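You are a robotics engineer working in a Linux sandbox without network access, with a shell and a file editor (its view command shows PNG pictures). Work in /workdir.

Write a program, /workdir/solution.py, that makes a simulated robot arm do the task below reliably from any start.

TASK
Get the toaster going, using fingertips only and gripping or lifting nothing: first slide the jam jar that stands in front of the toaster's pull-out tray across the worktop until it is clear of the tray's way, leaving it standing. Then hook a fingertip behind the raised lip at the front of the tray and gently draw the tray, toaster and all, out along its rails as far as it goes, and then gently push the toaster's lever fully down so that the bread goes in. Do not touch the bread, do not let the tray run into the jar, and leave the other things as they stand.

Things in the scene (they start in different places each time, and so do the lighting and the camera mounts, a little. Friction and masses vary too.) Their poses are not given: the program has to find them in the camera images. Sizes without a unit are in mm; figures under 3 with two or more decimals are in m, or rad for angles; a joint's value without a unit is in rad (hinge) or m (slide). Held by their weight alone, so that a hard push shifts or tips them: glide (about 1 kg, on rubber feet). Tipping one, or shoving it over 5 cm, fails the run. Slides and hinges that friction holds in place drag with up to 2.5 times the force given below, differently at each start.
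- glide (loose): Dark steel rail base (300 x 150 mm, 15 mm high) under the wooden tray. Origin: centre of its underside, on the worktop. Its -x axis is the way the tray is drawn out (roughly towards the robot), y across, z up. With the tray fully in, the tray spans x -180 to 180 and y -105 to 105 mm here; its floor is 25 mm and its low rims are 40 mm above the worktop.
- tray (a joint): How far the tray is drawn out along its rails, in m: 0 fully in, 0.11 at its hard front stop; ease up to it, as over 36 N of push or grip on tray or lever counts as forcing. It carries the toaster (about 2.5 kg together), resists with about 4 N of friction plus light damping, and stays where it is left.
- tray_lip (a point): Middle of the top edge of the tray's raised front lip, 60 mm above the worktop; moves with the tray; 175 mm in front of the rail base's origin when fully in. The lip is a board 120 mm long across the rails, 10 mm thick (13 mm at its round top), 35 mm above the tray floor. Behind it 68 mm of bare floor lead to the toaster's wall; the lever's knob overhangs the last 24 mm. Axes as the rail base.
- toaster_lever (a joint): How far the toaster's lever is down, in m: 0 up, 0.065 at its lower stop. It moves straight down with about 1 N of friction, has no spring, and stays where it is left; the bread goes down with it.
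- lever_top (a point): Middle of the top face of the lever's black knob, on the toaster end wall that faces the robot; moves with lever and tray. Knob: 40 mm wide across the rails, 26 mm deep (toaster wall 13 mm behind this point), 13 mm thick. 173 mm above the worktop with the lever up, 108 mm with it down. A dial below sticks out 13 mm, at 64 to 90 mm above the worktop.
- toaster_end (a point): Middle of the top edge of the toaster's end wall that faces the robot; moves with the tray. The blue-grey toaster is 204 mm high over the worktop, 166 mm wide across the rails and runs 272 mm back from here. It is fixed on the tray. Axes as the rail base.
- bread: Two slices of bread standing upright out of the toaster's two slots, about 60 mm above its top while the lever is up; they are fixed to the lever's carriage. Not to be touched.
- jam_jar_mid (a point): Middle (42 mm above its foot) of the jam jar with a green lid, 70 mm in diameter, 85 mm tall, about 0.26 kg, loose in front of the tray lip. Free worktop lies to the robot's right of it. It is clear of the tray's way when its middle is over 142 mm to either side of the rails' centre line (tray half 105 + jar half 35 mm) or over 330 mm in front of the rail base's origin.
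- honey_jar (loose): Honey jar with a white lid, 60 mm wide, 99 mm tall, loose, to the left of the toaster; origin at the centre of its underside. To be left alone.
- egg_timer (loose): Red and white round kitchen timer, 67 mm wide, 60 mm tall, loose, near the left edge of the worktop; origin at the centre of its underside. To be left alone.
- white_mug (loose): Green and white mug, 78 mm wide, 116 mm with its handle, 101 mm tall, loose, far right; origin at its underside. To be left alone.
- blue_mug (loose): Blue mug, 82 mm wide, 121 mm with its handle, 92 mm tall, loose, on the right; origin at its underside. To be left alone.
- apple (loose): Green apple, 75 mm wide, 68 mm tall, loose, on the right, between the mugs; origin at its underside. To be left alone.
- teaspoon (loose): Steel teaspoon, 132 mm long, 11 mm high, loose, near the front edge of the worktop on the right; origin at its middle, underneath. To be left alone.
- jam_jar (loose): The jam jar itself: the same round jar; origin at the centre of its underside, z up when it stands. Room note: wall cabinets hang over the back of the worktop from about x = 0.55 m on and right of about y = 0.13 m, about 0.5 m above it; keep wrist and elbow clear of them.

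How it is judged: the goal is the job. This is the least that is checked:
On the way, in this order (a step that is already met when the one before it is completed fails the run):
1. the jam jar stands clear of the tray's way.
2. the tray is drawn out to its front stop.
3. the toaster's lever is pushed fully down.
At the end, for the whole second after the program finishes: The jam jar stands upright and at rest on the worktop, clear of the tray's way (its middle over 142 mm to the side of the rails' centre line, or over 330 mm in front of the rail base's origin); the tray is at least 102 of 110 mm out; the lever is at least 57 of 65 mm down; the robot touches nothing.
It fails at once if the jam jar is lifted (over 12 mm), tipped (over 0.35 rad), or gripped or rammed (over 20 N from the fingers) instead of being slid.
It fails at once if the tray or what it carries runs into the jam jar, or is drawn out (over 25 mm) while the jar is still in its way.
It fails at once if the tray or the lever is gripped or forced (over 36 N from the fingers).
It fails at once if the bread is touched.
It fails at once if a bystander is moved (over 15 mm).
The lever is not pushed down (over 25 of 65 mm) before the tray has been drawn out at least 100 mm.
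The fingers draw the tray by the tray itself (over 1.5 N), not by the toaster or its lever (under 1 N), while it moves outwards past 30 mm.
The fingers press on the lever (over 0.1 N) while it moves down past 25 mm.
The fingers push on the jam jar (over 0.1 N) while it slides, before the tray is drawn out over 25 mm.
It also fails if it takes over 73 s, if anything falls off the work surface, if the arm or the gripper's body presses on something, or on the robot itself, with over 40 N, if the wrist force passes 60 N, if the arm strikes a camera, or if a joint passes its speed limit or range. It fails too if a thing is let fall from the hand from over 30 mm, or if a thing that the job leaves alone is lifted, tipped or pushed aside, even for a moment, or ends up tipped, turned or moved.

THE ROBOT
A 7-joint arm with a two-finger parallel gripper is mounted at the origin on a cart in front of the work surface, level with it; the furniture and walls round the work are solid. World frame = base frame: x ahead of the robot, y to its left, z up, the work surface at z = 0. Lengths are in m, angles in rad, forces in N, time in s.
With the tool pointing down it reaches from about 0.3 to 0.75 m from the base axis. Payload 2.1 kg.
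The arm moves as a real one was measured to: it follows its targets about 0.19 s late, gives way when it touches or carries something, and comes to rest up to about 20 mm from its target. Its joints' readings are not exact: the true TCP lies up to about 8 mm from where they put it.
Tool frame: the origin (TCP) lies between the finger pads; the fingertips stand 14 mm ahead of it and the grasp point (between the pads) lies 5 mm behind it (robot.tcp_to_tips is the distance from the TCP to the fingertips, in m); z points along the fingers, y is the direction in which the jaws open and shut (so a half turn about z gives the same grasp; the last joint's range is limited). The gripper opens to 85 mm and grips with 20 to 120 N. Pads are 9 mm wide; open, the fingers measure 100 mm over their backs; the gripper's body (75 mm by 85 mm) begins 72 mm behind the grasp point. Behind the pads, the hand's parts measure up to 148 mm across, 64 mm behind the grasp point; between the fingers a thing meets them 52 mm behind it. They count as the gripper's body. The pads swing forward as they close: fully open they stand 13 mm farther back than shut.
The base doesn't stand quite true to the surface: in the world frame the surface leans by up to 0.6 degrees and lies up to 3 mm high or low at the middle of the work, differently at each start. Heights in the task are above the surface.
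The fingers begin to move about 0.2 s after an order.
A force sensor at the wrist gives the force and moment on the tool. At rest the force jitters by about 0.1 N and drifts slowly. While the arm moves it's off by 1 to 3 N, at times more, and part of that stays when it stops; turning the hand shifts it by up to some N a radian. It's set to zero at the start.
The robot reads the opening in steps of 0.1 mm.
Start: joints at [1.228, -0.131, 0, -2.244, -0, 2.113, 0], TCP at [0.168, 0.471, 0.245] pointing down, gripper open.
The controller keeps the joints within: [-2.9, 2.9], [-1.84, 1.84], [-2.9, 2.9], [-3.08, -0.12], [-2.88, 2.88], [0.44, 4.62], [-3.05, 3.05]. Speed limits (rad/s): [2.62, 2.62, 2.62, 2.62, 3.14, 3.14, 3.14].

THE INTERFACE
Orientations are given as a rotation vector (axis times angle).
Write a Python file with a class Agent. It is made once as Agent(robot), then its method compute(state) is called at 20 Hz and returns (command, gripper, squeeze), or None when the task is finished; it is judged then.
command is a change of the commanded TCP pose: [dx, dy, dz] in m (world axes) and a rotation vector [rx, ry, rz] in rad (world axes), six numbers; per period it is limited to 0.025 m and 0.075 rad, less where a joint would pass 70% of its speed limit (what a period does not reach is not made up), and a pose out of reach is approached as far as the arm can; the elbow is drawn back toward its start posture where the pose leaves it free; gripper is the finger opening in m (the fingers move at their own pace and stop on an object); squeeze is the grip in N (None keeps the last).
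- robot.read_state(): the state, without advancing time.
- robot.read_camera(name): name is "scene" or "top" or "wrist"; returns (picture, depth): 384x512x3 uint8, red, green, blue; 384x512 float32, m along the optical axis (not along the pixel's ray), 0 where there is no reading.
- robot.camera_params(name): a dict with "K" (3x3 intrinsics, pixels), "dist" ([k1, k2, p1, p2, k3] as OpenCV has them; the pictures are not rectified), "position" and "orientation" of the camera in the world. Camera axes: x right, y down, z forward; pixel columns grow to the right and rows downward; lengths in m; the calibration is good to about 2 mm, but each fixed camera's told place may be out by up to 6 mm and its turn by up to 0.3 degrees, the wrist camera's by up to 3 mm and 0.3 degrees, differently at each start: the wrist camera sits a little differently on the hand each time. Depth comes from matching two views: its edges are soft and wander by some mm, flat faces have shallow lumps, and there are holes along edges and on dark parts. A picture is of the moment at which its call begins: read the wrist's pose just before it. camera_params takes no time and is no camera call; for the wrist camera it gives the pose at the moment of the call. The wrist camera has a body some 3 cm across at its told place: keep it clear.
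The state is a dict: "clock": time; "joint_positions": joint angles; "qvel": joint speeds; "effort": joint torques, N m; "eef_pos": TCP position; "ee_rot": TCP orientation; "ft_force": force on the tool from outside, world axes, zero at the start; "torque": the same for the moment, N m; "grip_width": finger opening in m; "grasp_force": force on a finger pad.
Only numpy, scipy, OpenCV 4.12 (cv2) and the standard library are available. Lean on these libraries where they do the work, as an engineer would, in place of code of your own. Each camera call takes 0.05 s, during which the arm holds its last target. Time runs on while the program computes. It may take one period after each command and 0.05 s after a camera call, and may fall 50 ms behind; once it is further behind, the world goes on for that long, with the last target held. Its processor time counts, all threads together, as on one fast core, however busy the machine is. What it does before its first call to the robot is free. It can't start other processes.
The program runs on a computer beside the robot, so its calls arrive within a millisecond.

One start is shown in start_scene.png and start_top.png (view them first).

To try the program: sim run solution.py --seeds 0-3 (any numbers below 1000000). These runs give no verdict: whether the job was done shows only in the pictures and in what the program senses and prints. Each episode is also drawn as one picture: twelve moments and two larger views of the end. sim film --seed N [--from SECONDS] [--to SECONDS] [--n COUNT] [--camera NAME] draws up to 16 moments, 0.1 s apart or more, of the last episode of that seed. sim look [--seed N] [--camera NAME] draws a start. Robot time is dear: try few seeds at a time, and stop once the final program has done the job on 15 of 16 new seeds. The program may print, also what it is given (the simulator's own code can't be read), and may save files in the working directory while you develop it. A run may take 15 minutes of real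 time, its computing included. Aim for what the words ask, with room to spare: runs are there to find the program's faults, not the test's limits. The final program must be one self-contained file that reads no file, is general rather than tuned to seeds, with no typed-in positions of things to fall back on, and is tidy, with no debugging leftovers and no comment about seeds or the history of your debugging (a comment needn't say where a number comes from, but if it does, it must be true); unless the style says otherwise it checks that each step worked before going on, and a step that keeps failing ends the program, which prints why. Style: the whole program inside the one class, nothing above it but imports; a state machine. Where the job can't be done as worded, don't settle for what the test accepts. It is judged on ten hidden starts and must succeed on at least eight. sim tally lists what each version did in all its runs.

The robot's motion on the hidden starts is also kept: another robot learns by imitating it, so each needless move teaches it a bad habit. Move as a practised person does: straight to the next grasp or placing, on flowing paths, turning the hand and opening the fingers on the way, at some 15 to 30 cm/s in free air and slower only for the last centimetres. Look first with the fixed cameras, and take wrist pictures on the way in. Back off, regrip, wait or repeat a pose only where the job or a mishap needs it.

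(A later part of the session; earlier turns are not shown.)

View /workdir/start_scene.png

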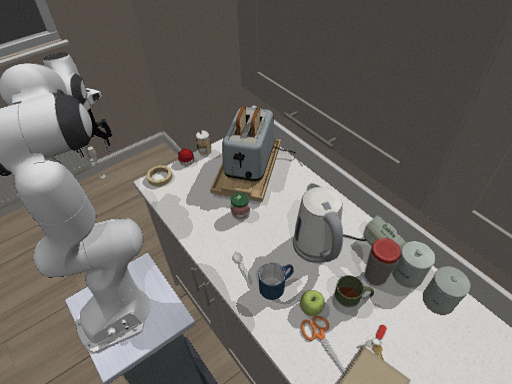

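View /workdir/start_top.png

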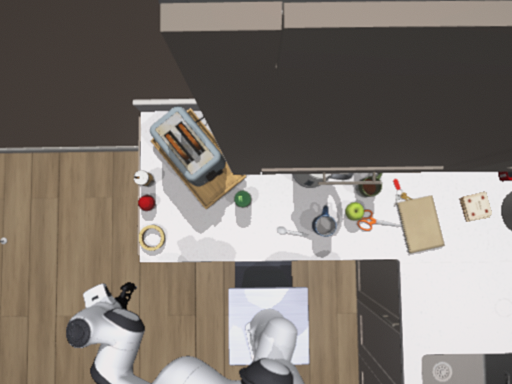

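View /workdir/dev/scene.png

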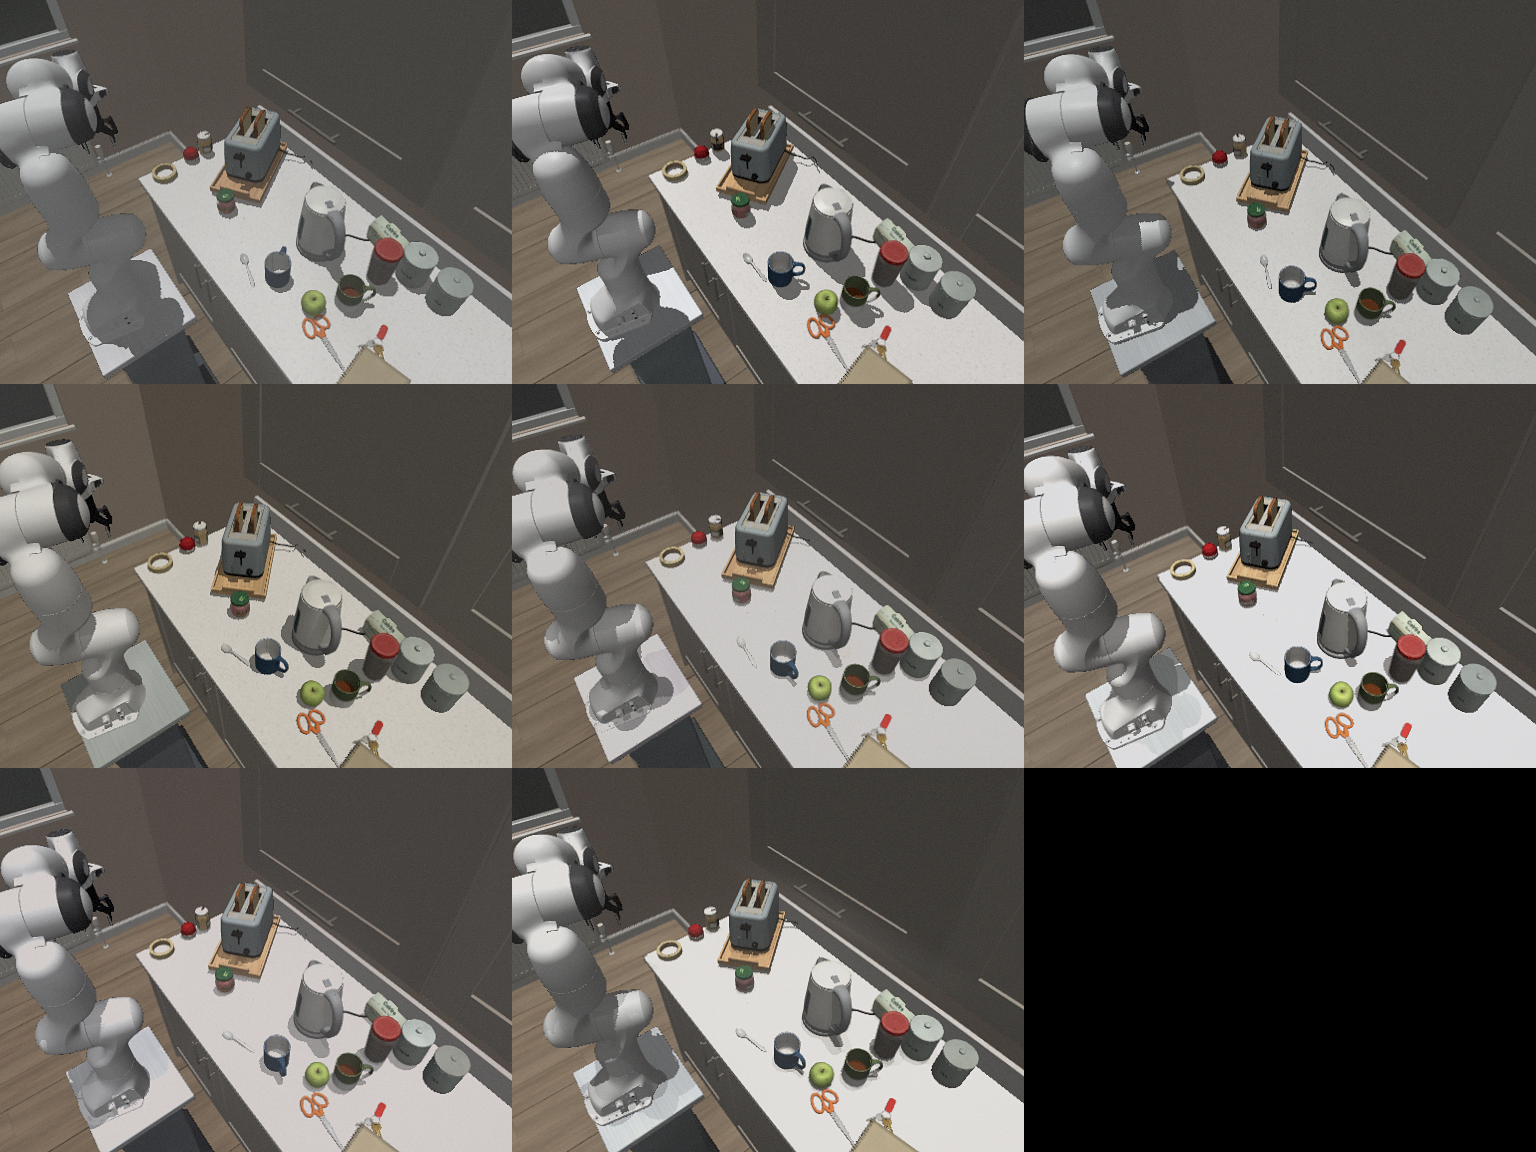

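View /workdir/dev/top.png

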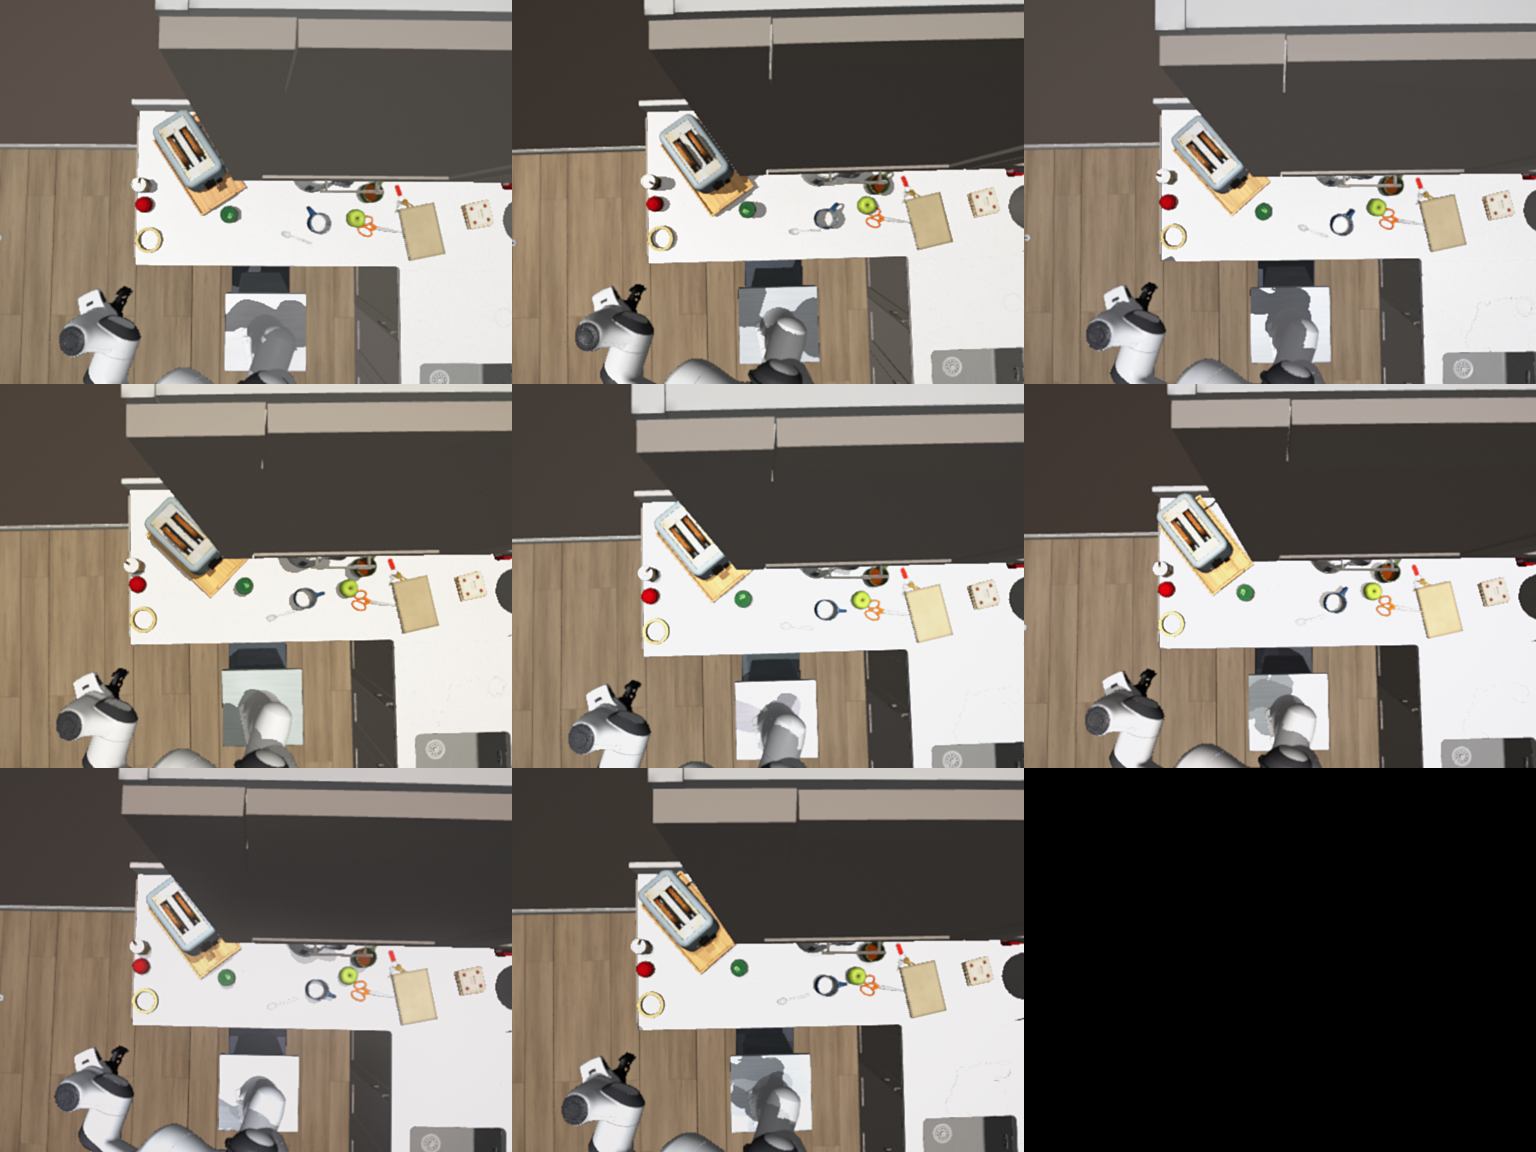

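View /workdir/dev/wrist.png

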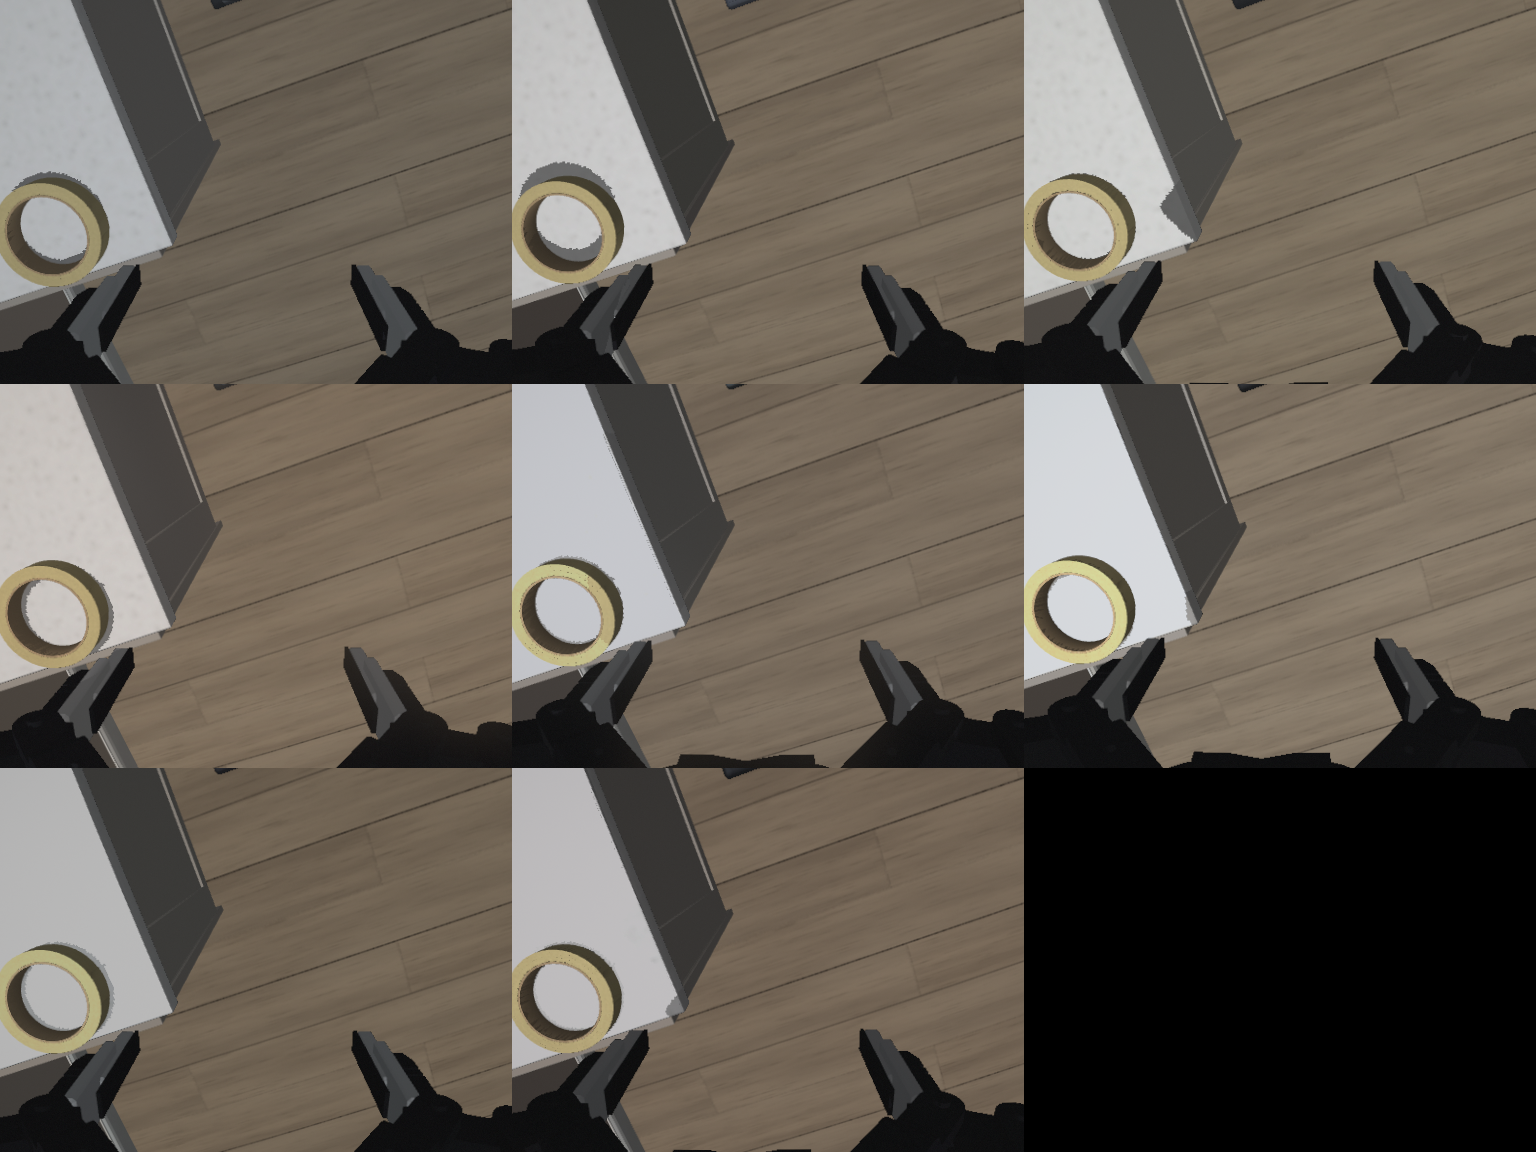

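```bash
cd /workdir; cat > dev/u.py <<'E'
import pickle,cv2,numpy as np
from scipy.spatial.transform import Rotation as R
def cloud(cam):
    p,im,d=cam
    v,u=np.mgrid[:384,:512]
    xy=cv2.undistortPoints(np.stack([u,v],-1).reshape(-1,1,2).astype(np.float32),p['K'],p['dist']).reshape(-1,2)
    P=np.c_[xy,np.ones(len(xy))]*d.reshape(-1,1)
    ok=d.ravel()>0
    return (R.from_rotvec(p['orientation']).apply(P)+p['position'])[ok],im.reshape(-1,3)[ok]
def ortho(P,C,x0=.2,x1=.85,y0=-.3,y1=.55,res=.001,r=1,zmax=.3):
    m=(P[:,0]>x0)&(P[:,0]<x1)&(P[:,1]>y0)&(P[:,1]<y1)&(P[:,2]<zmax)&(P[:,2]>-.03)
    P,C=P[m],C[m];o=np.argsort(P[:,2]);P,C=P[o],C[o]
    H=int((x1-x0)/res);W=int((y1-y0)/res)
    a=np.zeros((H,W,3),np.uint8);b=a.copy()
    hc=cv2.applyColorMap(np.clip((P[:,2]+.02)/zmax*255,0,255).astype(np.uint8)[:,None],cv2.COLORMAP_TURBO)[:,0]
    for p,c,h in zip(P,C,hc):
        q=(int((y1-p[1])/res),int((x1-p[0])/res))
        cv2.circle(a,q,r,c[::-1].tolist(),-1);cv2.circle(b,q,r,h.tolist(),-1)
    return np.hstack([a,b])
E
cat > dev/v2.py <<'E'
from u import *
d=pickle.load(open('dev/g0.pkl','rb'))
cv2.imwrite('dev/o.png',np.vstack([ortho(*cloud(d[c]),r=2) for c in ('top','scene')]))
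p=d['wrist'][0];st=d['st'];Rt=R.from_rotvec(st['ee_rot'])
print(Rt.as_matrix().round(3))
print(Rt.inv().apply(p['position']-st['eef_pos']),(Rt.inv()*R.from_rotvec(p['orientation'])).as_matrix().round(3))
P,C=cloud(d['wrist']);Q=Rt.inv().apply(P-st['eef_pos']);Q=Q[Q[:,2]<.05];print(len(Q),Q.min(0),Q.max(0))
for c in ('top','scene'):
  im=d[c][1][:,:,::-1]
  cv2.imwrite(f'dev/z{c}.png',cv2.resize(im[90:260,120:340],None,fx=5,fy=5,interpolation=cv2.INTER_CUBIC))
E
python3 dev/v2.py
```

View /workdir/dev/o.png

View /workdir/dev/zscene.png

```text
[[ 0.336  0.942 -0.001]
 [ 0.942 -0.336 -0.003]
 [-0.004  0.    -1.   ]]
[-0.07677908 -0.00547204 -0.15686886] [[-0.001  0.963  0.27 ]
 [-1.    -0.    -0.001]
 [-0.    -0.27   0.963]]
16456 [-0.01767532 -0.12020285 -0.08599632] [0.06896708 0.13224856 0.04917743]
```

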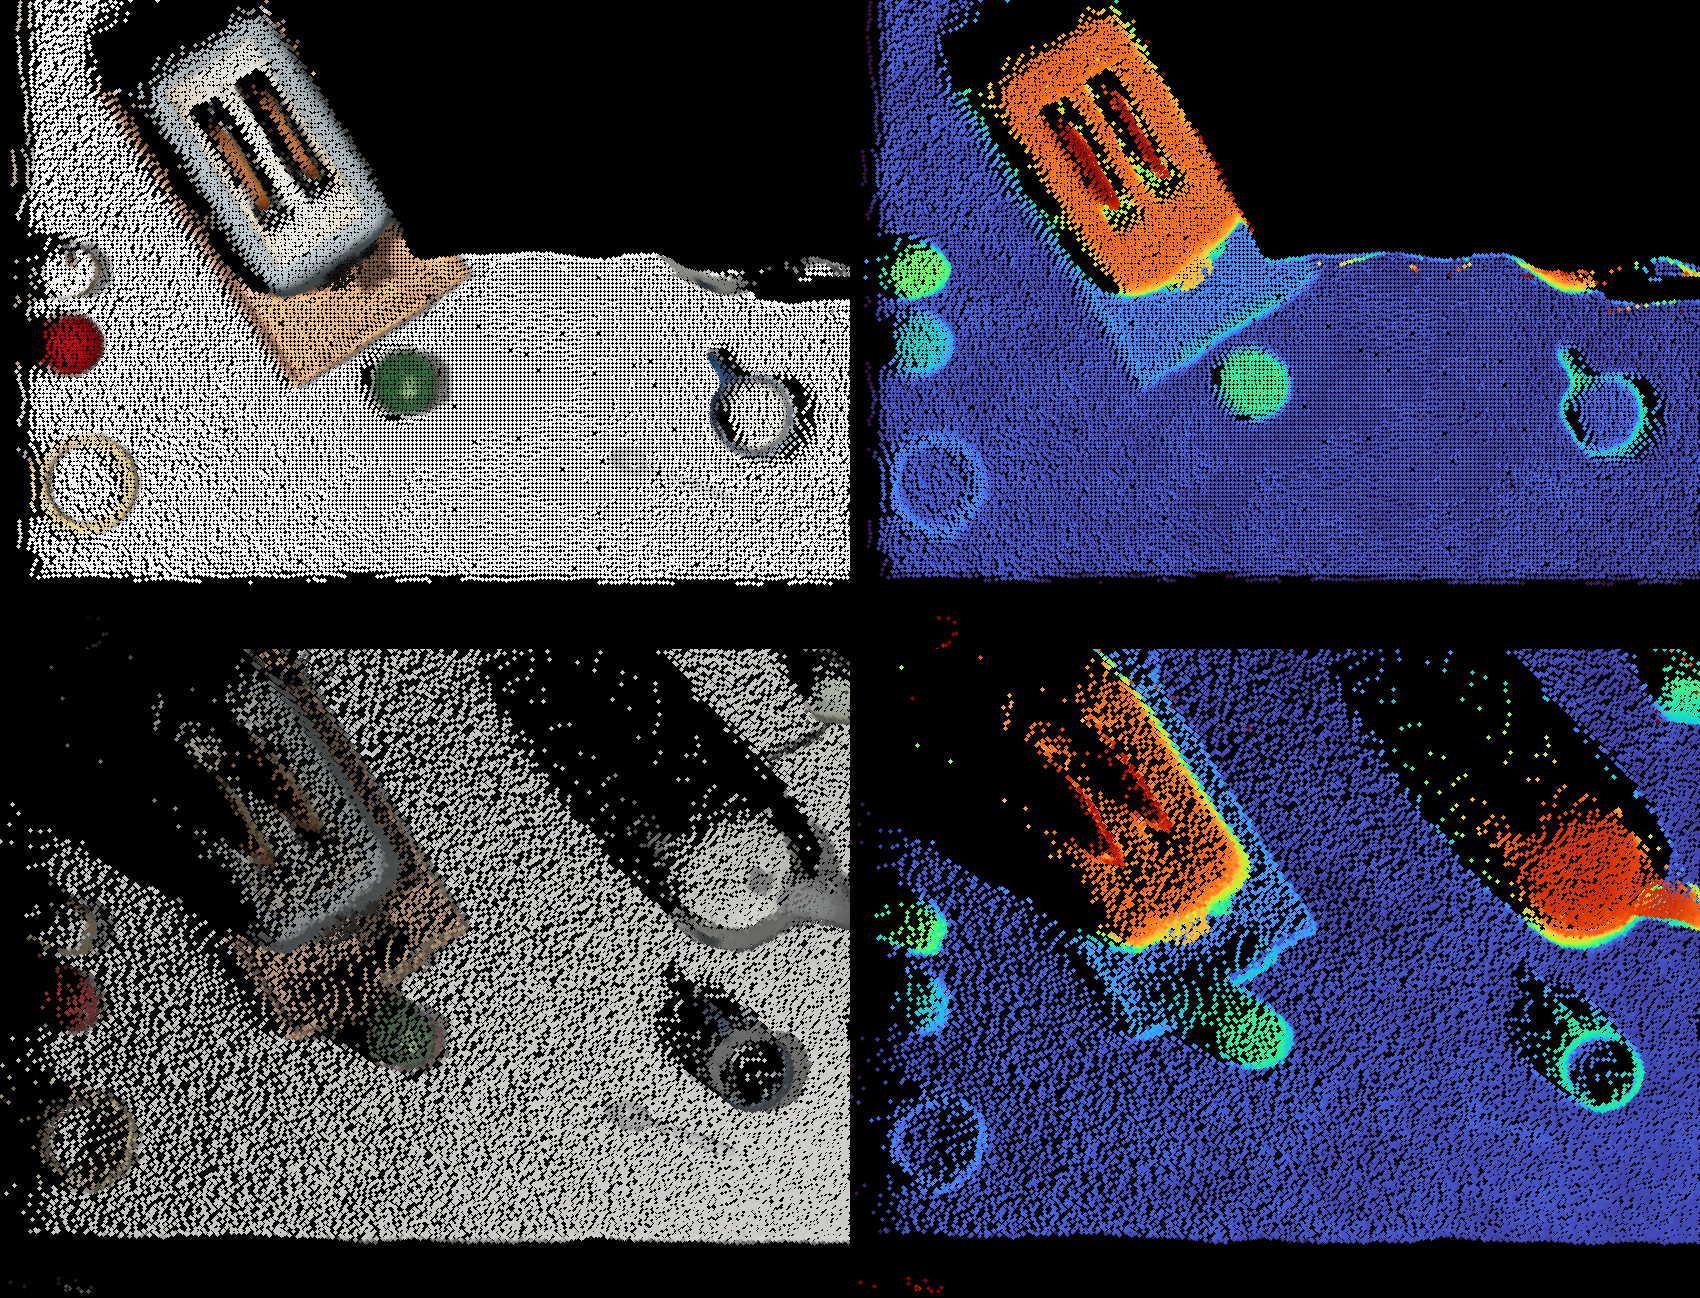

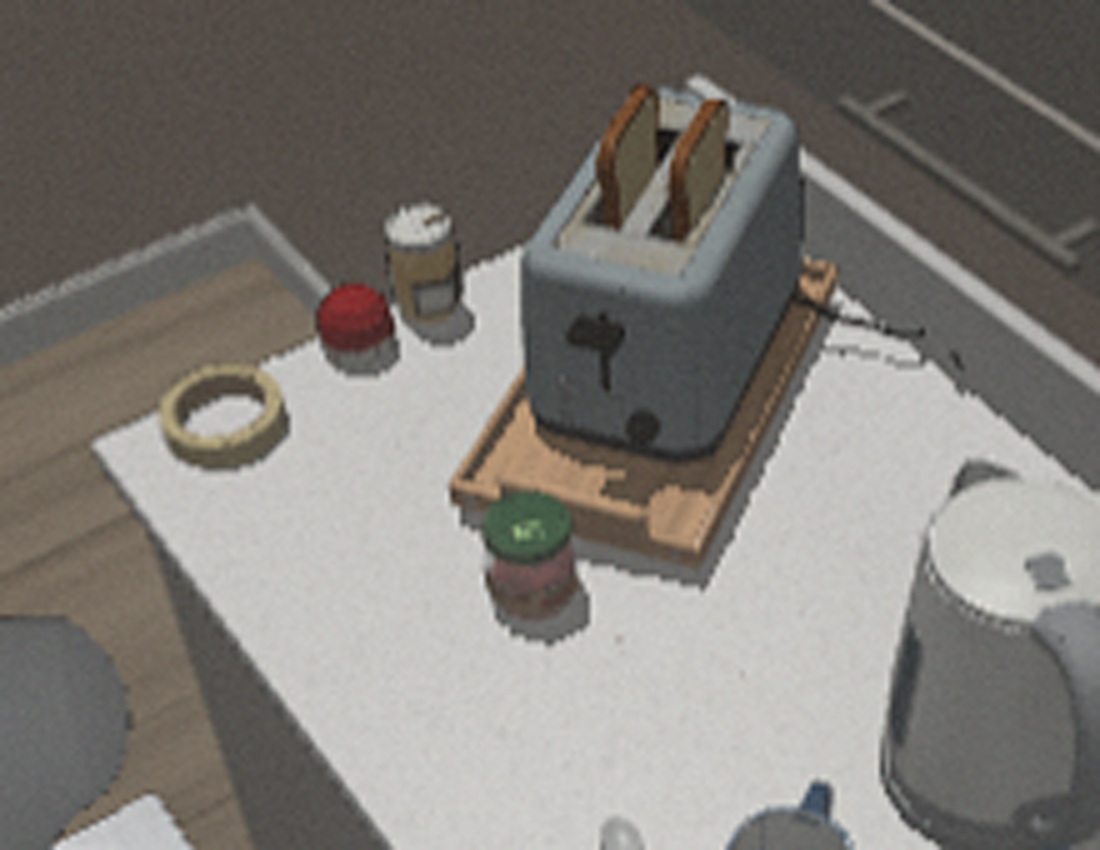

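```bash
cd /workdir; cat >> dev/u.py <<'E'
def level(P):
    r=np.hypot(P[:,0],P[:,1]);S=P[(abs(P[:,2])<.02)&(r>.3)&(r<.8)][::5];A=np.c_[S[:,:2],np.ones(len(S))]
    c=np.array([0,0,np.median(S[:,2])])
    for tol in (.01,.005,.003):
        k=abs(S[:,2]-A@c)<tol;c=np.linalg.lstsq(A[k],S[k,2],rcond=None)[0]
    Q=P.copy();Q[:,2]-=P[:,:2]@c[:2]+c[2]
    return Q,c,np.std((S[:,2]-A@c)[k])
def blobs(xy,cell=.006):
    ij=((xy-xy.min(0))/cell).astype(int)+2
    g=np.zeros(ij.max(0)+3,np.uint8);g[ij[:,0],ij[:,1]]=1
    g=cv2.morphologyEx(g,cv2.MORPH_OPEN,np.ones((3,3)))
    n,l=cv2.connectedComponents(g);l=l[ij[:,0],ij[:,1]]
    return [xy[l==k] for k in range(1,n)]
def coarse(cl,verbose=False):
    P=np.vstack([level(p)[0] for p,c in cl]);C=np.vstack([c for p,c in cl])
    H=cv2.cvtColor(C[None],cv2.COLOR_RGB2HSV)[0]
    r=np.hypot(P[:,0],P[:,1]);m=(r>.3)&(r<1)
    best=None
    for b in blobs(P[m&(abs(P[:,2]-.2)<.015),:2]):
        c,s,an=cv2.minAreaRect(b.astype(np.float32))
        if s[0]<s[1]: s=s[::-1];an+=90
        e=abs(s[0]-.272)+abs(s[1]-.166)
        if best is None or e<best[0]:best=e,np.array(c),s,np.radians(an)
    e,c,s,an=best;a=np.array([np.cos(an),np.sin(an)]);a*=np.sign(a@c)
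    lip=c-a*(.136+.073)
    g=m&(abs(P[:,2]-.085)<.012)&(H[:,0]>45)&(H[:,0]<90)&(H[:,1]>50)
    j=min(blobs(P[g,:2]),key=lambda b:np.linalg.norm(b.mean(0)-lip))
    jc,jr=cv2.minEnclosingCircle(j.astype(np.float32));jc=np.array(jc)
    if verbose:print(np.round(s,3),'lip',lip.round(3),'yaw',np.degrees(np.arctan2(a[1],a[0])).round(1),'jar',jc.round(3),round(jr,3),'rel',((jc-lip)@a).round(3),((jc-lip)@[-a[1],a[0]]).round(3))
    return lip,a,jc
E
cat > dev/v3.py <<'E'
from u import *
for k in range(8):
    d=pickle.load(open(f'dev/g{k}.pkl','rb'))
    cl=[cloud(d[c]) for c in ('top','scene')]
    print(k,[(level(p)[1].round(4),level(p)[2].round(4)) for p,c in cl])
    coarse(cl,1);coarse(cl[:1],1)
E
python3 dev/v3.py
```

```text
0 [(array([0.0035, 0.003 , 0.0045]), np.float64(0.0016)), (array([-0.0021,  0.0109,  0.0073]), np.float64(0.0016))]
[0.266 0.154] lip [0.52  0.171] yaw 32.2 jar [0.466 0.146] 0.032 rel -0.059 0.008
[0.262 0.151] lip [0.524 0.164] yaw 34.0 jar [0.467 0.144] 0.031 rel -0.058 0.015
1 [(array([ 0.0089,  0.0062, -0.0029]), np.float64(0.0017)), (array([ 0.0054,  0.0121, -0.007 ]), np.float64(0.0016))]
[0.263 0.151] lip [0.508 0.175] yaw 33.6 jar [0.47  0.116] 0.036 rel -0.064 -0.028
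[0.259 0.147] lip [0.508 0.17 ] yaw 34.2 jar [0.472 0.111] 0.031 rel -0.064 -0.029
2 [(array([ 0.0103, -0.0017, -0.0073]), np.float64(0.0017)), (array([ 0.0144,  0.0018, -0.0105]), np.float64(0.0016))]
[0.261 0.147] lip [0.508 0.148] yaw 41.0 jar [0.459 0.096] 0.034 rel -0.071 -0.007
[0.26  0.135] lip [0.499 0.159] yaw 38.6 jar [0.455 0.092] 0.031 rel -0.076 -0.025
3 [(array([-0.0049,  0.0012,  0.0046]), np.float64(0.0017)), (array([-0.007 ,  0.0037,  0.0016]), np.float64(0.0016))]
[0.257 0.154] lip [0.523 0.124] yaw 45.4 jar [0.486 0.065] 0.034 rel -0.068 -0.015
[0.257 0.131] lip [0.511 0.136] yaw 44.0 jar [0.483 0.068] 0.03 rel -0.067 -0.03
4 [(array([-0.0058, -0.0023,  0.0033]), np.float64(0.0017)), (array([-0.0079, -0.0014,  0.0087]), np.float64(0.0016))]
[0.26  0.149] lip [0.529 0.157] yaw 37.8 jar [0.474 0.118] 0.034 rel -0.068 0.003
[0.256 0.114] lip [0.521 0.171] yaw 38.4 jar [0.475 0.117] 0.031 rel -0.069 -0.013
5 [(array([ 0.0027,  0.0056, -0.0042]), np.float64(0.0017)), (array([ 0.0016,  0.0078, -0.0017]), np.float64(0.0016))]
[0.265 0.151] lip [0.535 0.214] yaw 36.0 jar [0.479 0.161] 0.034 rel -0.076 -0.01
[0.263 0.15 ] lip [0.535 0.215] yaw 36.0 jar [0.479 0.163] 0.031 rel -0.076 -0.009
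6 [(array([-0.0032, -0.0022,  0.0066]), np.float64(0.0017)), (array([-0.0042,  0.0037,  0.0103]), np.float64(0.0016))]
[0.265 0.149] lip [0.522 0.163] yaw 38.3 jar [0.463 0.138] 0.036 rel -0.061 0.017
[0.264 0.128] lip [0.517 0.166] yaw 40.3 jar [0.464 0.132] 0.029 rel -0.063 0.009
7 [(array([ 0.0127,  0.0068, -0.0048]), np.float64(0.0017)), (array([ 0.0043,  0.0102, -0.0015]), np.float64(0.0016))]
[0.265 0.15 ] lip [0.546 0.186] yaw 40.2 jar [0.496 0.118] 0.035 rel -0.082 -0.021
[0.258 0.148] lip [0.549 0.186] yaw 41.1 jar [0.499 0.113] 0.03 rel -0.086 -0.022
```

```bash
cd /workdir; cat > dev/probe.py <<'E'
import sys;sys.path.insert(0,'/workdir/dev')
from u import *
from scipy.spatial.transform import Slerp
def hand(h,t):
    x=np.array([*h,0.]);z=np.array([0,0,-1.])
    return R.from_matrix(np.c_[x,np.cross(z,x),z])*R.from_rotvec([0,np.radians(t),0])
class Agent:
    def __init__(s,r):
        s.r=r;s.g=None;s.log=[];s.pics=[]
    def compute(s,st):
        if s.g is None: s.g=s.run(st)
        s.st=st
        try: return next(s.g)
        except StopIteration:
            pickle.dump((s.log,s.pics),open('/workdir/dev/probe.pkl','wb'));return None
    def pic(s):
        st=s.r.read_state();s.pics.append((st,(s.r.camera_params('wrist'),)+tuple(s.r.read_camera('wrist'))))
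    def go(s,tip,Rg,T,w,hold=20,lift=0):
        p0,R0=s.p.copy(),s.R;p1=tip-Rg.apply([0,0,.014]);sl=Slerp([0,1],R.concatenate([R0,Rg]));n=int(T*20)
        for i in range(1,n+hold+1):
            u=min(1,i/n);u=u*u*(3-2*u)
            p=p0+(p1-p0)*u+[0,0,lift*4*u*(1-u)];Rr=sl(u)
            c=np.r_[p-s.p,(Rr*s.R.inv()).as_rotvec()];s.p,s.R=p,Rr
            s.log.append((s.st,p,Rr.as_rotvec()))
            yield c,w,20
            if i in (int(n*.6),int(n*.8)):s.pic()
        s.pic()
    def run(s,st):
        lip,a,j=coarse([cloud((s.r.camera_params(n),)+tuple(s.r.read_camera(n))) for n in('top','scene')],1)
        b=np.array([-a[1],a[0]]);s.p=st['eef_pos'].copy();s.R=R.from_rotvec(st['ee_rot'])
        yield from s.go(np.r_[j+b*.09-a*.01,.07],hand(-b,25),2.6,.04,lift=.03)
        yield from s.go(np.r_[lip-a*.03,.15],hand(a,20),2,0.,lift=.03)
        yield from s.go(np.r_[lip-a*.0,.11],hand(a,20),1,0.)
        yield from s.go(np.r_[lip-a*.05,.11],hand(a,20),2,0.)
        yield from s.go(np.r_[lip+a*.02,.21],hand(a,25),1,0.)
E
sim run dev/probe.py --seeds 0; cat > dev/v4.py <<'E'
from u import *
log,pics=pickle.load(open('dev/probe.pkl','rb'))
for st,p,r in log[::3]:
    print('%.2f'%st['clock'],(p*1e3).round(0),((st['eef_pos']-p)*1e3).round(1),np.degrees((R.from_rotvec(st['ee_rot'])*R.from_rotvec(r).inv()).as_rotvec()).round(1),st['ft_force'].round(1),round(st['grip_width'],3))
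print([st['joint_positions'].round(2) for st,_ in pics[2::3]])
ims=[p[1][1][:,:,::-1] for p in pics]
cv2.imwrite('dev/w.png',np.vstack([np.hstack(ims[i:i+3]) for i in (0,3,6,12)]))
E
python3 dev/v4.py; ls pics
```

View /workdir/dev/w.png

```text
seed 0: ran (15.75 s)
  peaks (forces smoothed over 0.04 s; joint_speed as a share of its limit): {'wrist_N': 0.84, 'joint_speed': 0.68}
  printed:
    [0.266 0.158] lip [0.525 0.162] yaw 35.0 jar [0.465 0.146] 0.033 rel -0.057 0.021
seed 0 drawn, picture: /workdir/pics/film_9_0.png
1 run
0.00 [168. 470. 243.] [-0.3  0.3  0. ] [-0.   0.   0.1] [0. 0. 0.] 0.085
0.25 [172. 467. 243.] [-3.9  4.2  0.7] [-0.1  0.5  2.1] [-0.1 -0.1  0. ] 0.085
0.40 [180. 458. 241.] [-11.6  12.2   2.1] [-0.2  1.5  5.7] [-0.4  0.2  0.4] 0.072
0.55 [191. 446. 238.] [-19.6  20.6   2.4] [-0.8  2.8  9. ] [-0.6  0.7 -1. ] 0.05
0.70 [205. 431. 234.] [-23.4  27.7   2.4] [-1.4  3.7 11.6] [-1.1  0.4 -0. ] 0.04
0.85 [221. 414. 228.] [-25.6  33.    4.1] [-1.6  4.3 13.7] [ 0.3 -0.9  0.2] 0.04
1.00 [239. 395. 220.] [-27.4  36.    7.7] [-1.8  4.7 15.3] [ 0.3  0.5 -0.8] 0.04
1.15 [258. 374. 210.] [-28.7  37.2  11.7] [-1.8  5.  16.4] [0.9 0.1 0.1] 0.04
1.30 [278. 352. 198.] [-29.4  37.2  15.5] [-1.8  5.3 17.1] [-1.3 -0.5 -0.1] 0.04
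1.45 [299. 330. 183.] [-30.2  36.5  18.9] [-1.8  5.3 17.4] [ 0.3 -1.8  0. ] 0.04
1.60 [318. 309. 168.] [-31.   34.2  22.8] [-1.7  5.2 17.2] [0.7 0.9 0.5] 0.04
1.80 [337. 289. 151.] [-26.4  23.7  24.1] [-1.5  4.1 14.2] [-0.  -0.7 -0.5] 0.04
1.95 [355. 270. 134.] [-29.7  25.4  29.6] [-1.5  4.3 15. ] [ 1.9 -0.6 -0.3] 0.04
2.10 [370. 253. 118.] [-28.8  23.3  31.3] [-1.5  3.8 14.1] [ 0.2 -0.8  1.3] 0.04
2.30 [384. 239. 104.] [-24.2  12.3  21.7] [-1.4  2.8  9.7] [ 0.7 -0.3  0.6] 0.04
2.45 [394. 228.  93.] [-25.7  10.3  18.8] [-1.4  3.1  9.2] [ 0.2 -0.4 -0.3] 0.04
2.60 [400. 222.  85.] [-22.3   6.7  16.3] [-1.3  2.4  7. ] [ 0.1 -2.1 -0. ] 0.04
2.75 [402. 219.  83.] [-15.9   0.5   9.6] [-1.3  1.7  3.8] [ 1.  -0.7 -0.8] 0.04
2.90 [402. 219.  83.] [-10.5  -4.3   2.7] [-1.2  1.3  1.3] [ 1.  -2.   0.2] 0.04
3.05 [402. 219.  83.] [-8.8 -4.6 -0. ] [-1.2  1.2  0.6] [ 0.6 -1.3  0.1] 0.04
3.20 [402. 219.  83.] [-8.2 -4.1  0.1] [-1.2  1.1  0.4] [ 0.5 -1.5  0.1] 0.04
3.35 [402. 219.  83.] [-7.9 -3.9  0.3] [-1.2  1.   0.4] [ 0.5 -1.4  0.4] 0.04
3.50 [402. 219.  83.] [-7.9 -3.9  0.3] [-1.1  1.   0.4] [ 0.5 -1.3  0.2] 0.04
3.65 [402. 219.  83.] [-7.9 -3.9  0.3] [-1.1  1.   0.4] [ 0.4 -1.3  0.2] 0.04
3.80 [402. 219.  83.] [-8.  -3.9 -0. ] [-1.2  1.   0.2] [ 0.5 -1.4  0.2] 0.04
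4.00 [405. 217.  88.] [-10.3  -2.1  -5.2] [-1.2  0.8 -2.2] [ 0.1 -1.2  0.2] 0.04
4.15 [410. 213.  98.] [-13.4   2.4 -14.7] [-1.2  0.2 -6.5] [ 0.4 -1.5  0. ] 0.027
4.30 [417. 207. 111.] [-14.5   9.2 -25.2] [ -1.4  -0.2 -10.4] [ 0.3 -1.4 -0.2] 0.004
4.45 [425. 200. 125.] [-12.5  15.5 -30.4] [ -1.5  -0.3 -13.3] [ 1.  -0.2 -1. ] 0.0
4.60 [435. 192. 138.] [-10.6  18.2 -30.4] [ -1.4  -0.4 -15.4] [ 1.1 -0.3  0.1] 0.0
4.75 [446. 183. 150.] [-10.   18.3 -26.6] [ -1.3  -0.4 -16.7] [-0.1 -2.1  0.9] 0.0
4.90 [456. 175. 158.] [ -9.   16.4 -20.5] [ -1.3  -0.8 -16.9] [ 1.1 -1.6  1. ] 0.0
5.05 [466. 166. 164.] [ -9.5  14.  -14.7] [ -1.3  -0.7 -16.6] [ 0.5 -1.3 -0. ] 0.0
5.25 [476. 158. 166.] [-6.8  5.5 -7.5] [ -1.2  -0.6 -14.4] [ 0.6 -2.8  0.8] 0.0
5.40 [484. 152. 166.] [-8.6  5.3 -4.7] [ -1.3  -0.4 -13.9] [-0.   0.4 -0.8] 0.0
5.60 [490. 146. 165.] [-9.   0.4 -4.2] [-0.9  0.3 -9.3] [ 0.5 -0.5  0.7] 0.0
5.75 [495. 143. 164.] [-10.5  -1.3  -3.8] [-0.7  0.3 -8.1] [ 0.7 -0.8  0.6] 0.0
5.90 [496. 142. 163.] [-8.4 -1.1 -2. ] [-0.1 -0.1 -4.7] [ 0.6 -1.4  0.8] 0.0
6.05 [496. 142. 163.] [-5.2 -2.7 -0.5] [ 0.3 -0.5 -1.9] [ 0.5 -0.6  0.3] 0.0
6.20 [496. 142. 163.] [-4.1 -2.6 -0.5] [ 0.4 -0.6 -1. ] [ 0.5 -0.3  0.2] 0.0
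6.35 [496. 142. 163.] [-4.6 -0.3 -0.8] [ 0.4 -0.6 -0.7] [0.3 0.1 0.3] 0.0
6.50 [496. 142. 163.] [-4.8  1.2 -0.9] [ 0.4 -0.6 -0.6] [0.2 0.  0.3] 0.0
6.65 [496. 142. 163.] [-4.7  1.1 -0.9] [ 0.4 -0.6 -0.6] [ 0.5 -0.1  0.2] 0.0
6.80 [496. 142. 163.] [-4.6  0.7 -0.9] [ 0.3 -0.7 -0.7] [0.2 0.  0.3] 0.0
6.95 [496. 142. 163.] [-4.7  0.3 -0.6] [ 0.3 -0.7 -0.7] [0.2 0.2 0.4] 0.0
7.15 [499. 143. 159.] [-7.  -1.4  3.2] [ 0.3 -0.7 -0.7] [0.1 0.2 0.4] 0.0
7.30 [503. 147. 152.] [-11.2  -3.8   9.4] [ 0.4 -0.6 -0.7] [ 0.3 -0.2  0.2] 0.0
7.45 [508. 150. 143.] [-15.8  -5.4  14.4] [ 0.6 -0.2 -0.6] [0.2 0.1 0.3] 0.0
7.60 [514. 154. 134.] [-19.3  -5.5  16.3] [ 0.8  0.3 -0.4] [ 0.5  0.1 -0.1] 0.0
7.80 [518. 157. 127.] [-18.7  -3.7  12.3] [ 0.6  0.9 -0.3] [0.7 0.5 0.3] 0.0
8.00 [521. 159. 123.] [-15.3  -1.6   6.6] [ 0.4  1.  -0.3] [-0.1 -0.3  0.2] 0.0
8.15 [521. 159. 123.] [-12.4  -0.1   1.5] [ 0.2  1.1 -0.3] [-0.  -0.3  0.1] 0.0
8.30 [521. 159. 123.] [-10.4   0.5  -1.4] [ 0.   1.2 -0.3] [ 0.5 -0.3  0.3] 0.0
8.45 [521. 159. 123.] [-9.6  0.5 -1.9] [ 0.   1.2 -0.3] [-0.  -0.2  0.7] 0.0
8.60 [521. 159. 123.] [-9.2  0.3 -1.7] [ 0.   1.2 -0.4] [ 0.3 -0.3  0.4] 0.0
8.75 [521. 159. 123.] [-9.1  0.3 -1.7] [ 0.1  1.2 -0.4] [ 0.3 -0.2  0.4] 0.0
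8.90 [521. 159. 123.] [-9.1  0.4 -1.8] [ 0.1  1.2 -0.4] [ 0.1 -0.2  0.4] 0.0
9.05 [521. 159. 123.] [-9.1  0.5 -1.8] [ 0.1  1.2 -0.4] [ 0.1 -0.4  0.4] 0.0
9.25 [520. 158. 123.] [-8.4  1.  -1.9] [ 0.2  1.2 -0.4] [ 0.1 -0.3  0.6] 0.0
9.40 [518. 157. 123.] [-6.6  2.2 -1.9] [ 0.2  1.2 -0.4] [ 0.2 -0.3  0.6] 0.0
9.55 [515. 155. 123.] [-3.7  3.8 -2. ] [ 0.2  1.2 -0.5] [ 0.3 -0.3  0.3] 0.0
9.70 [512. 153. 123.] [ 0.1  5.5 -2. ] [ 0.2  1.2 -0.5] [ 0.2 -0.5  0.4] 0.0
9.85 [508. 150. 123.] [ 4.4  6.9 -2.3] [ 0.2  1.2 -0.6] [ 0.5 -0.3  0.9] 0.0
10.00 [503. 147. 123.] [ 7.4  7.5 -4.2] [ 0.1  1.3 -0.6] [ 0.3 -0.   0.2] 0.0
10.15 [499. 143. 123.] [ 9.2  7.5 -6.8] [-0.1  1.4 -0.6] [ 0.8  0.7 -0.1] 0.0
10.30 [494. 140. 123.] [ 9.8  7.5 -7.9] [-0.2  1.5 -0.6] [ 0.7 -0.5  0.4] 0.0
10.50 [490. 137. 123.] [ 8.3  6.4 -7.5] [-0.2  1.5 -0.6] [ 0.5 -0.1  0.6] 0.0
10.65 [486. 135. 123.] [ 8.3  6.6 -6.9] [-0.2  1.5 -0.6] [ 0.8 -0.5  0.7] 0.0
10.80 [483. 133. 123.] [ 7.5  6.1 -6.8] [-0.2  1.5 -0.5] [-0.1 -0.7  0.5] 0.0
11.00 [481. 131. 123.] [ 5.1  4.6 -6.6] [-0.2  1.5 -0.5] [ 0.6 -0.1 -0.2] 0.0
11.15 [480. 130. 123.] [ 3.8  3.9 -6.4] [-0.2  1.5 -0.5] [-0.1 -0.2 -0.2] 0.0
11.30 [480. 130. 123.] [ 2.   2.8 -6.3] [-0.2  1.5 -0.4] [-0.2 -0.5  0.1] 0.0
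11.45 [480. 130. 123.] [ 1.1  2.3 -6.1] [-0.2  1.5 -0.4] [ 0.  -0.2 -0.2] 0.0
11.60 [480. 130. 123.] [ 0.9  2.3 -5.9] [-0.2  1.5 -0.4] [ 0.1 -0.1 -0. ] 0.0
11.75 [480. 130. 123.] [ 0.9  2.4 -5.9] [-0.2  1.4 -0.4] [ 0.2 -0.2  0. ] 0.0
11.90 [480. 130. 123.] [ 0.9  2.3 -5.9] [-0.2  1.4 -0.4] [ 0.3 -0.1 -0.1] 0.0
12.05 [480. 130. 123.] [ 0.9  2.3 -5.9] [-0.2  1.4 -0.4] [ 0.2 -0.1 -0.1] 0.0
12.20 [480. 130. 123.] [ 0.9  2.3 -5.9] [-0.2  1.4 -0.4] [ 0.4 -0.1 -0. ] 0.0
12.40 [483. 133. 129.] [ -2.5  -0.1 -11.9] [-0.4  1.7 -0.4] [ 0.2 -0.  -0. ] 0.0
12.55 [492. 139. 145.] [-11.   -5.8 -26.4] [-0.8  2.2 -0.3] [0.3 0.2 0. ] 0.0
12.70 [504. 147. 165.] [-19.3 -11.3 -39.9] [-1.1  2.3 -0.1] [-0.4 -1.3 -0.5] 0.0
12.85 [516. 156. 188.] [-20.2 -14.2 -44.5] [-1.4  1.3  0.2] [-0.7 -0.4  0.2] 0.0
13.05 [527. 164. 207.] [-14.6  -9.8 -34.4] [-1.   0.4  0.4] [ 0.8 -0.5  1. ] 0.0
13.25 [535. 169. 220.] [ -9.5  -6.1 -23.7] [-0.5 -0.1  0.4] [0.5 0.2 0.4] 0.0
13.40 [536. 170. 223.] [ -4.2  -2.5 -14.3] [-0.2 -0.5  0.4] [0.4 0.  0.4] 0.0
13.55 [536. 170. 223.] [ 0.1  0.3 -7.5] [ 0.  -0.8  0.4] [0.3 0.6 0.7] 0.0
13.70 [536. 170. 223.] [ 1.   0.7 -6.2] [ 0.1 -0.9  0.4] [ 0.4 -0.4  0.1] 0.0
13.85 [536. 170. 223.] [ 1.   0.6 -6.3] [ 0.1 -0.8  0.4] [ 0.4 -0.3  0.2] 0.0
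14.00 [536. 170. 223.] [ 1.   0.5 -6.3] [ 0.1 -0.8  0.4] [ 0.4 -0.2  0.3] 0.0
14.15 [536. 170. 223.] [ 1.   0.5 -6.3] [ 0.1 -0.8  0.4] [ 0.3 -0.1  0.3] 0.0
14.30 [536. 170. 223.] [ 0.9  0.5 -6.3] [ 0.1 -0.8  0.4] [ 0.4 -0.2  0.3] 0.0
[array([ 0.7 ,  0.07, -0.02, -2.5 , -0.68,  2.4 ,  2.17]), array([ 0.79, -0.17, -0.55, -2.64,  0.12,  2.83, -0.47]), array([ 0.59,  0.03, -0.28, -2.54,  0.43,  2.86, -0.69]), array([ 0.42, -0.05, -0.14, -2.65,  0.43,  2.88, -0.73]), array([ 0.38, -0.13, -0.09, -2.5 ,  0.34,  2.77, -0.63])]
film_9_0.png
```

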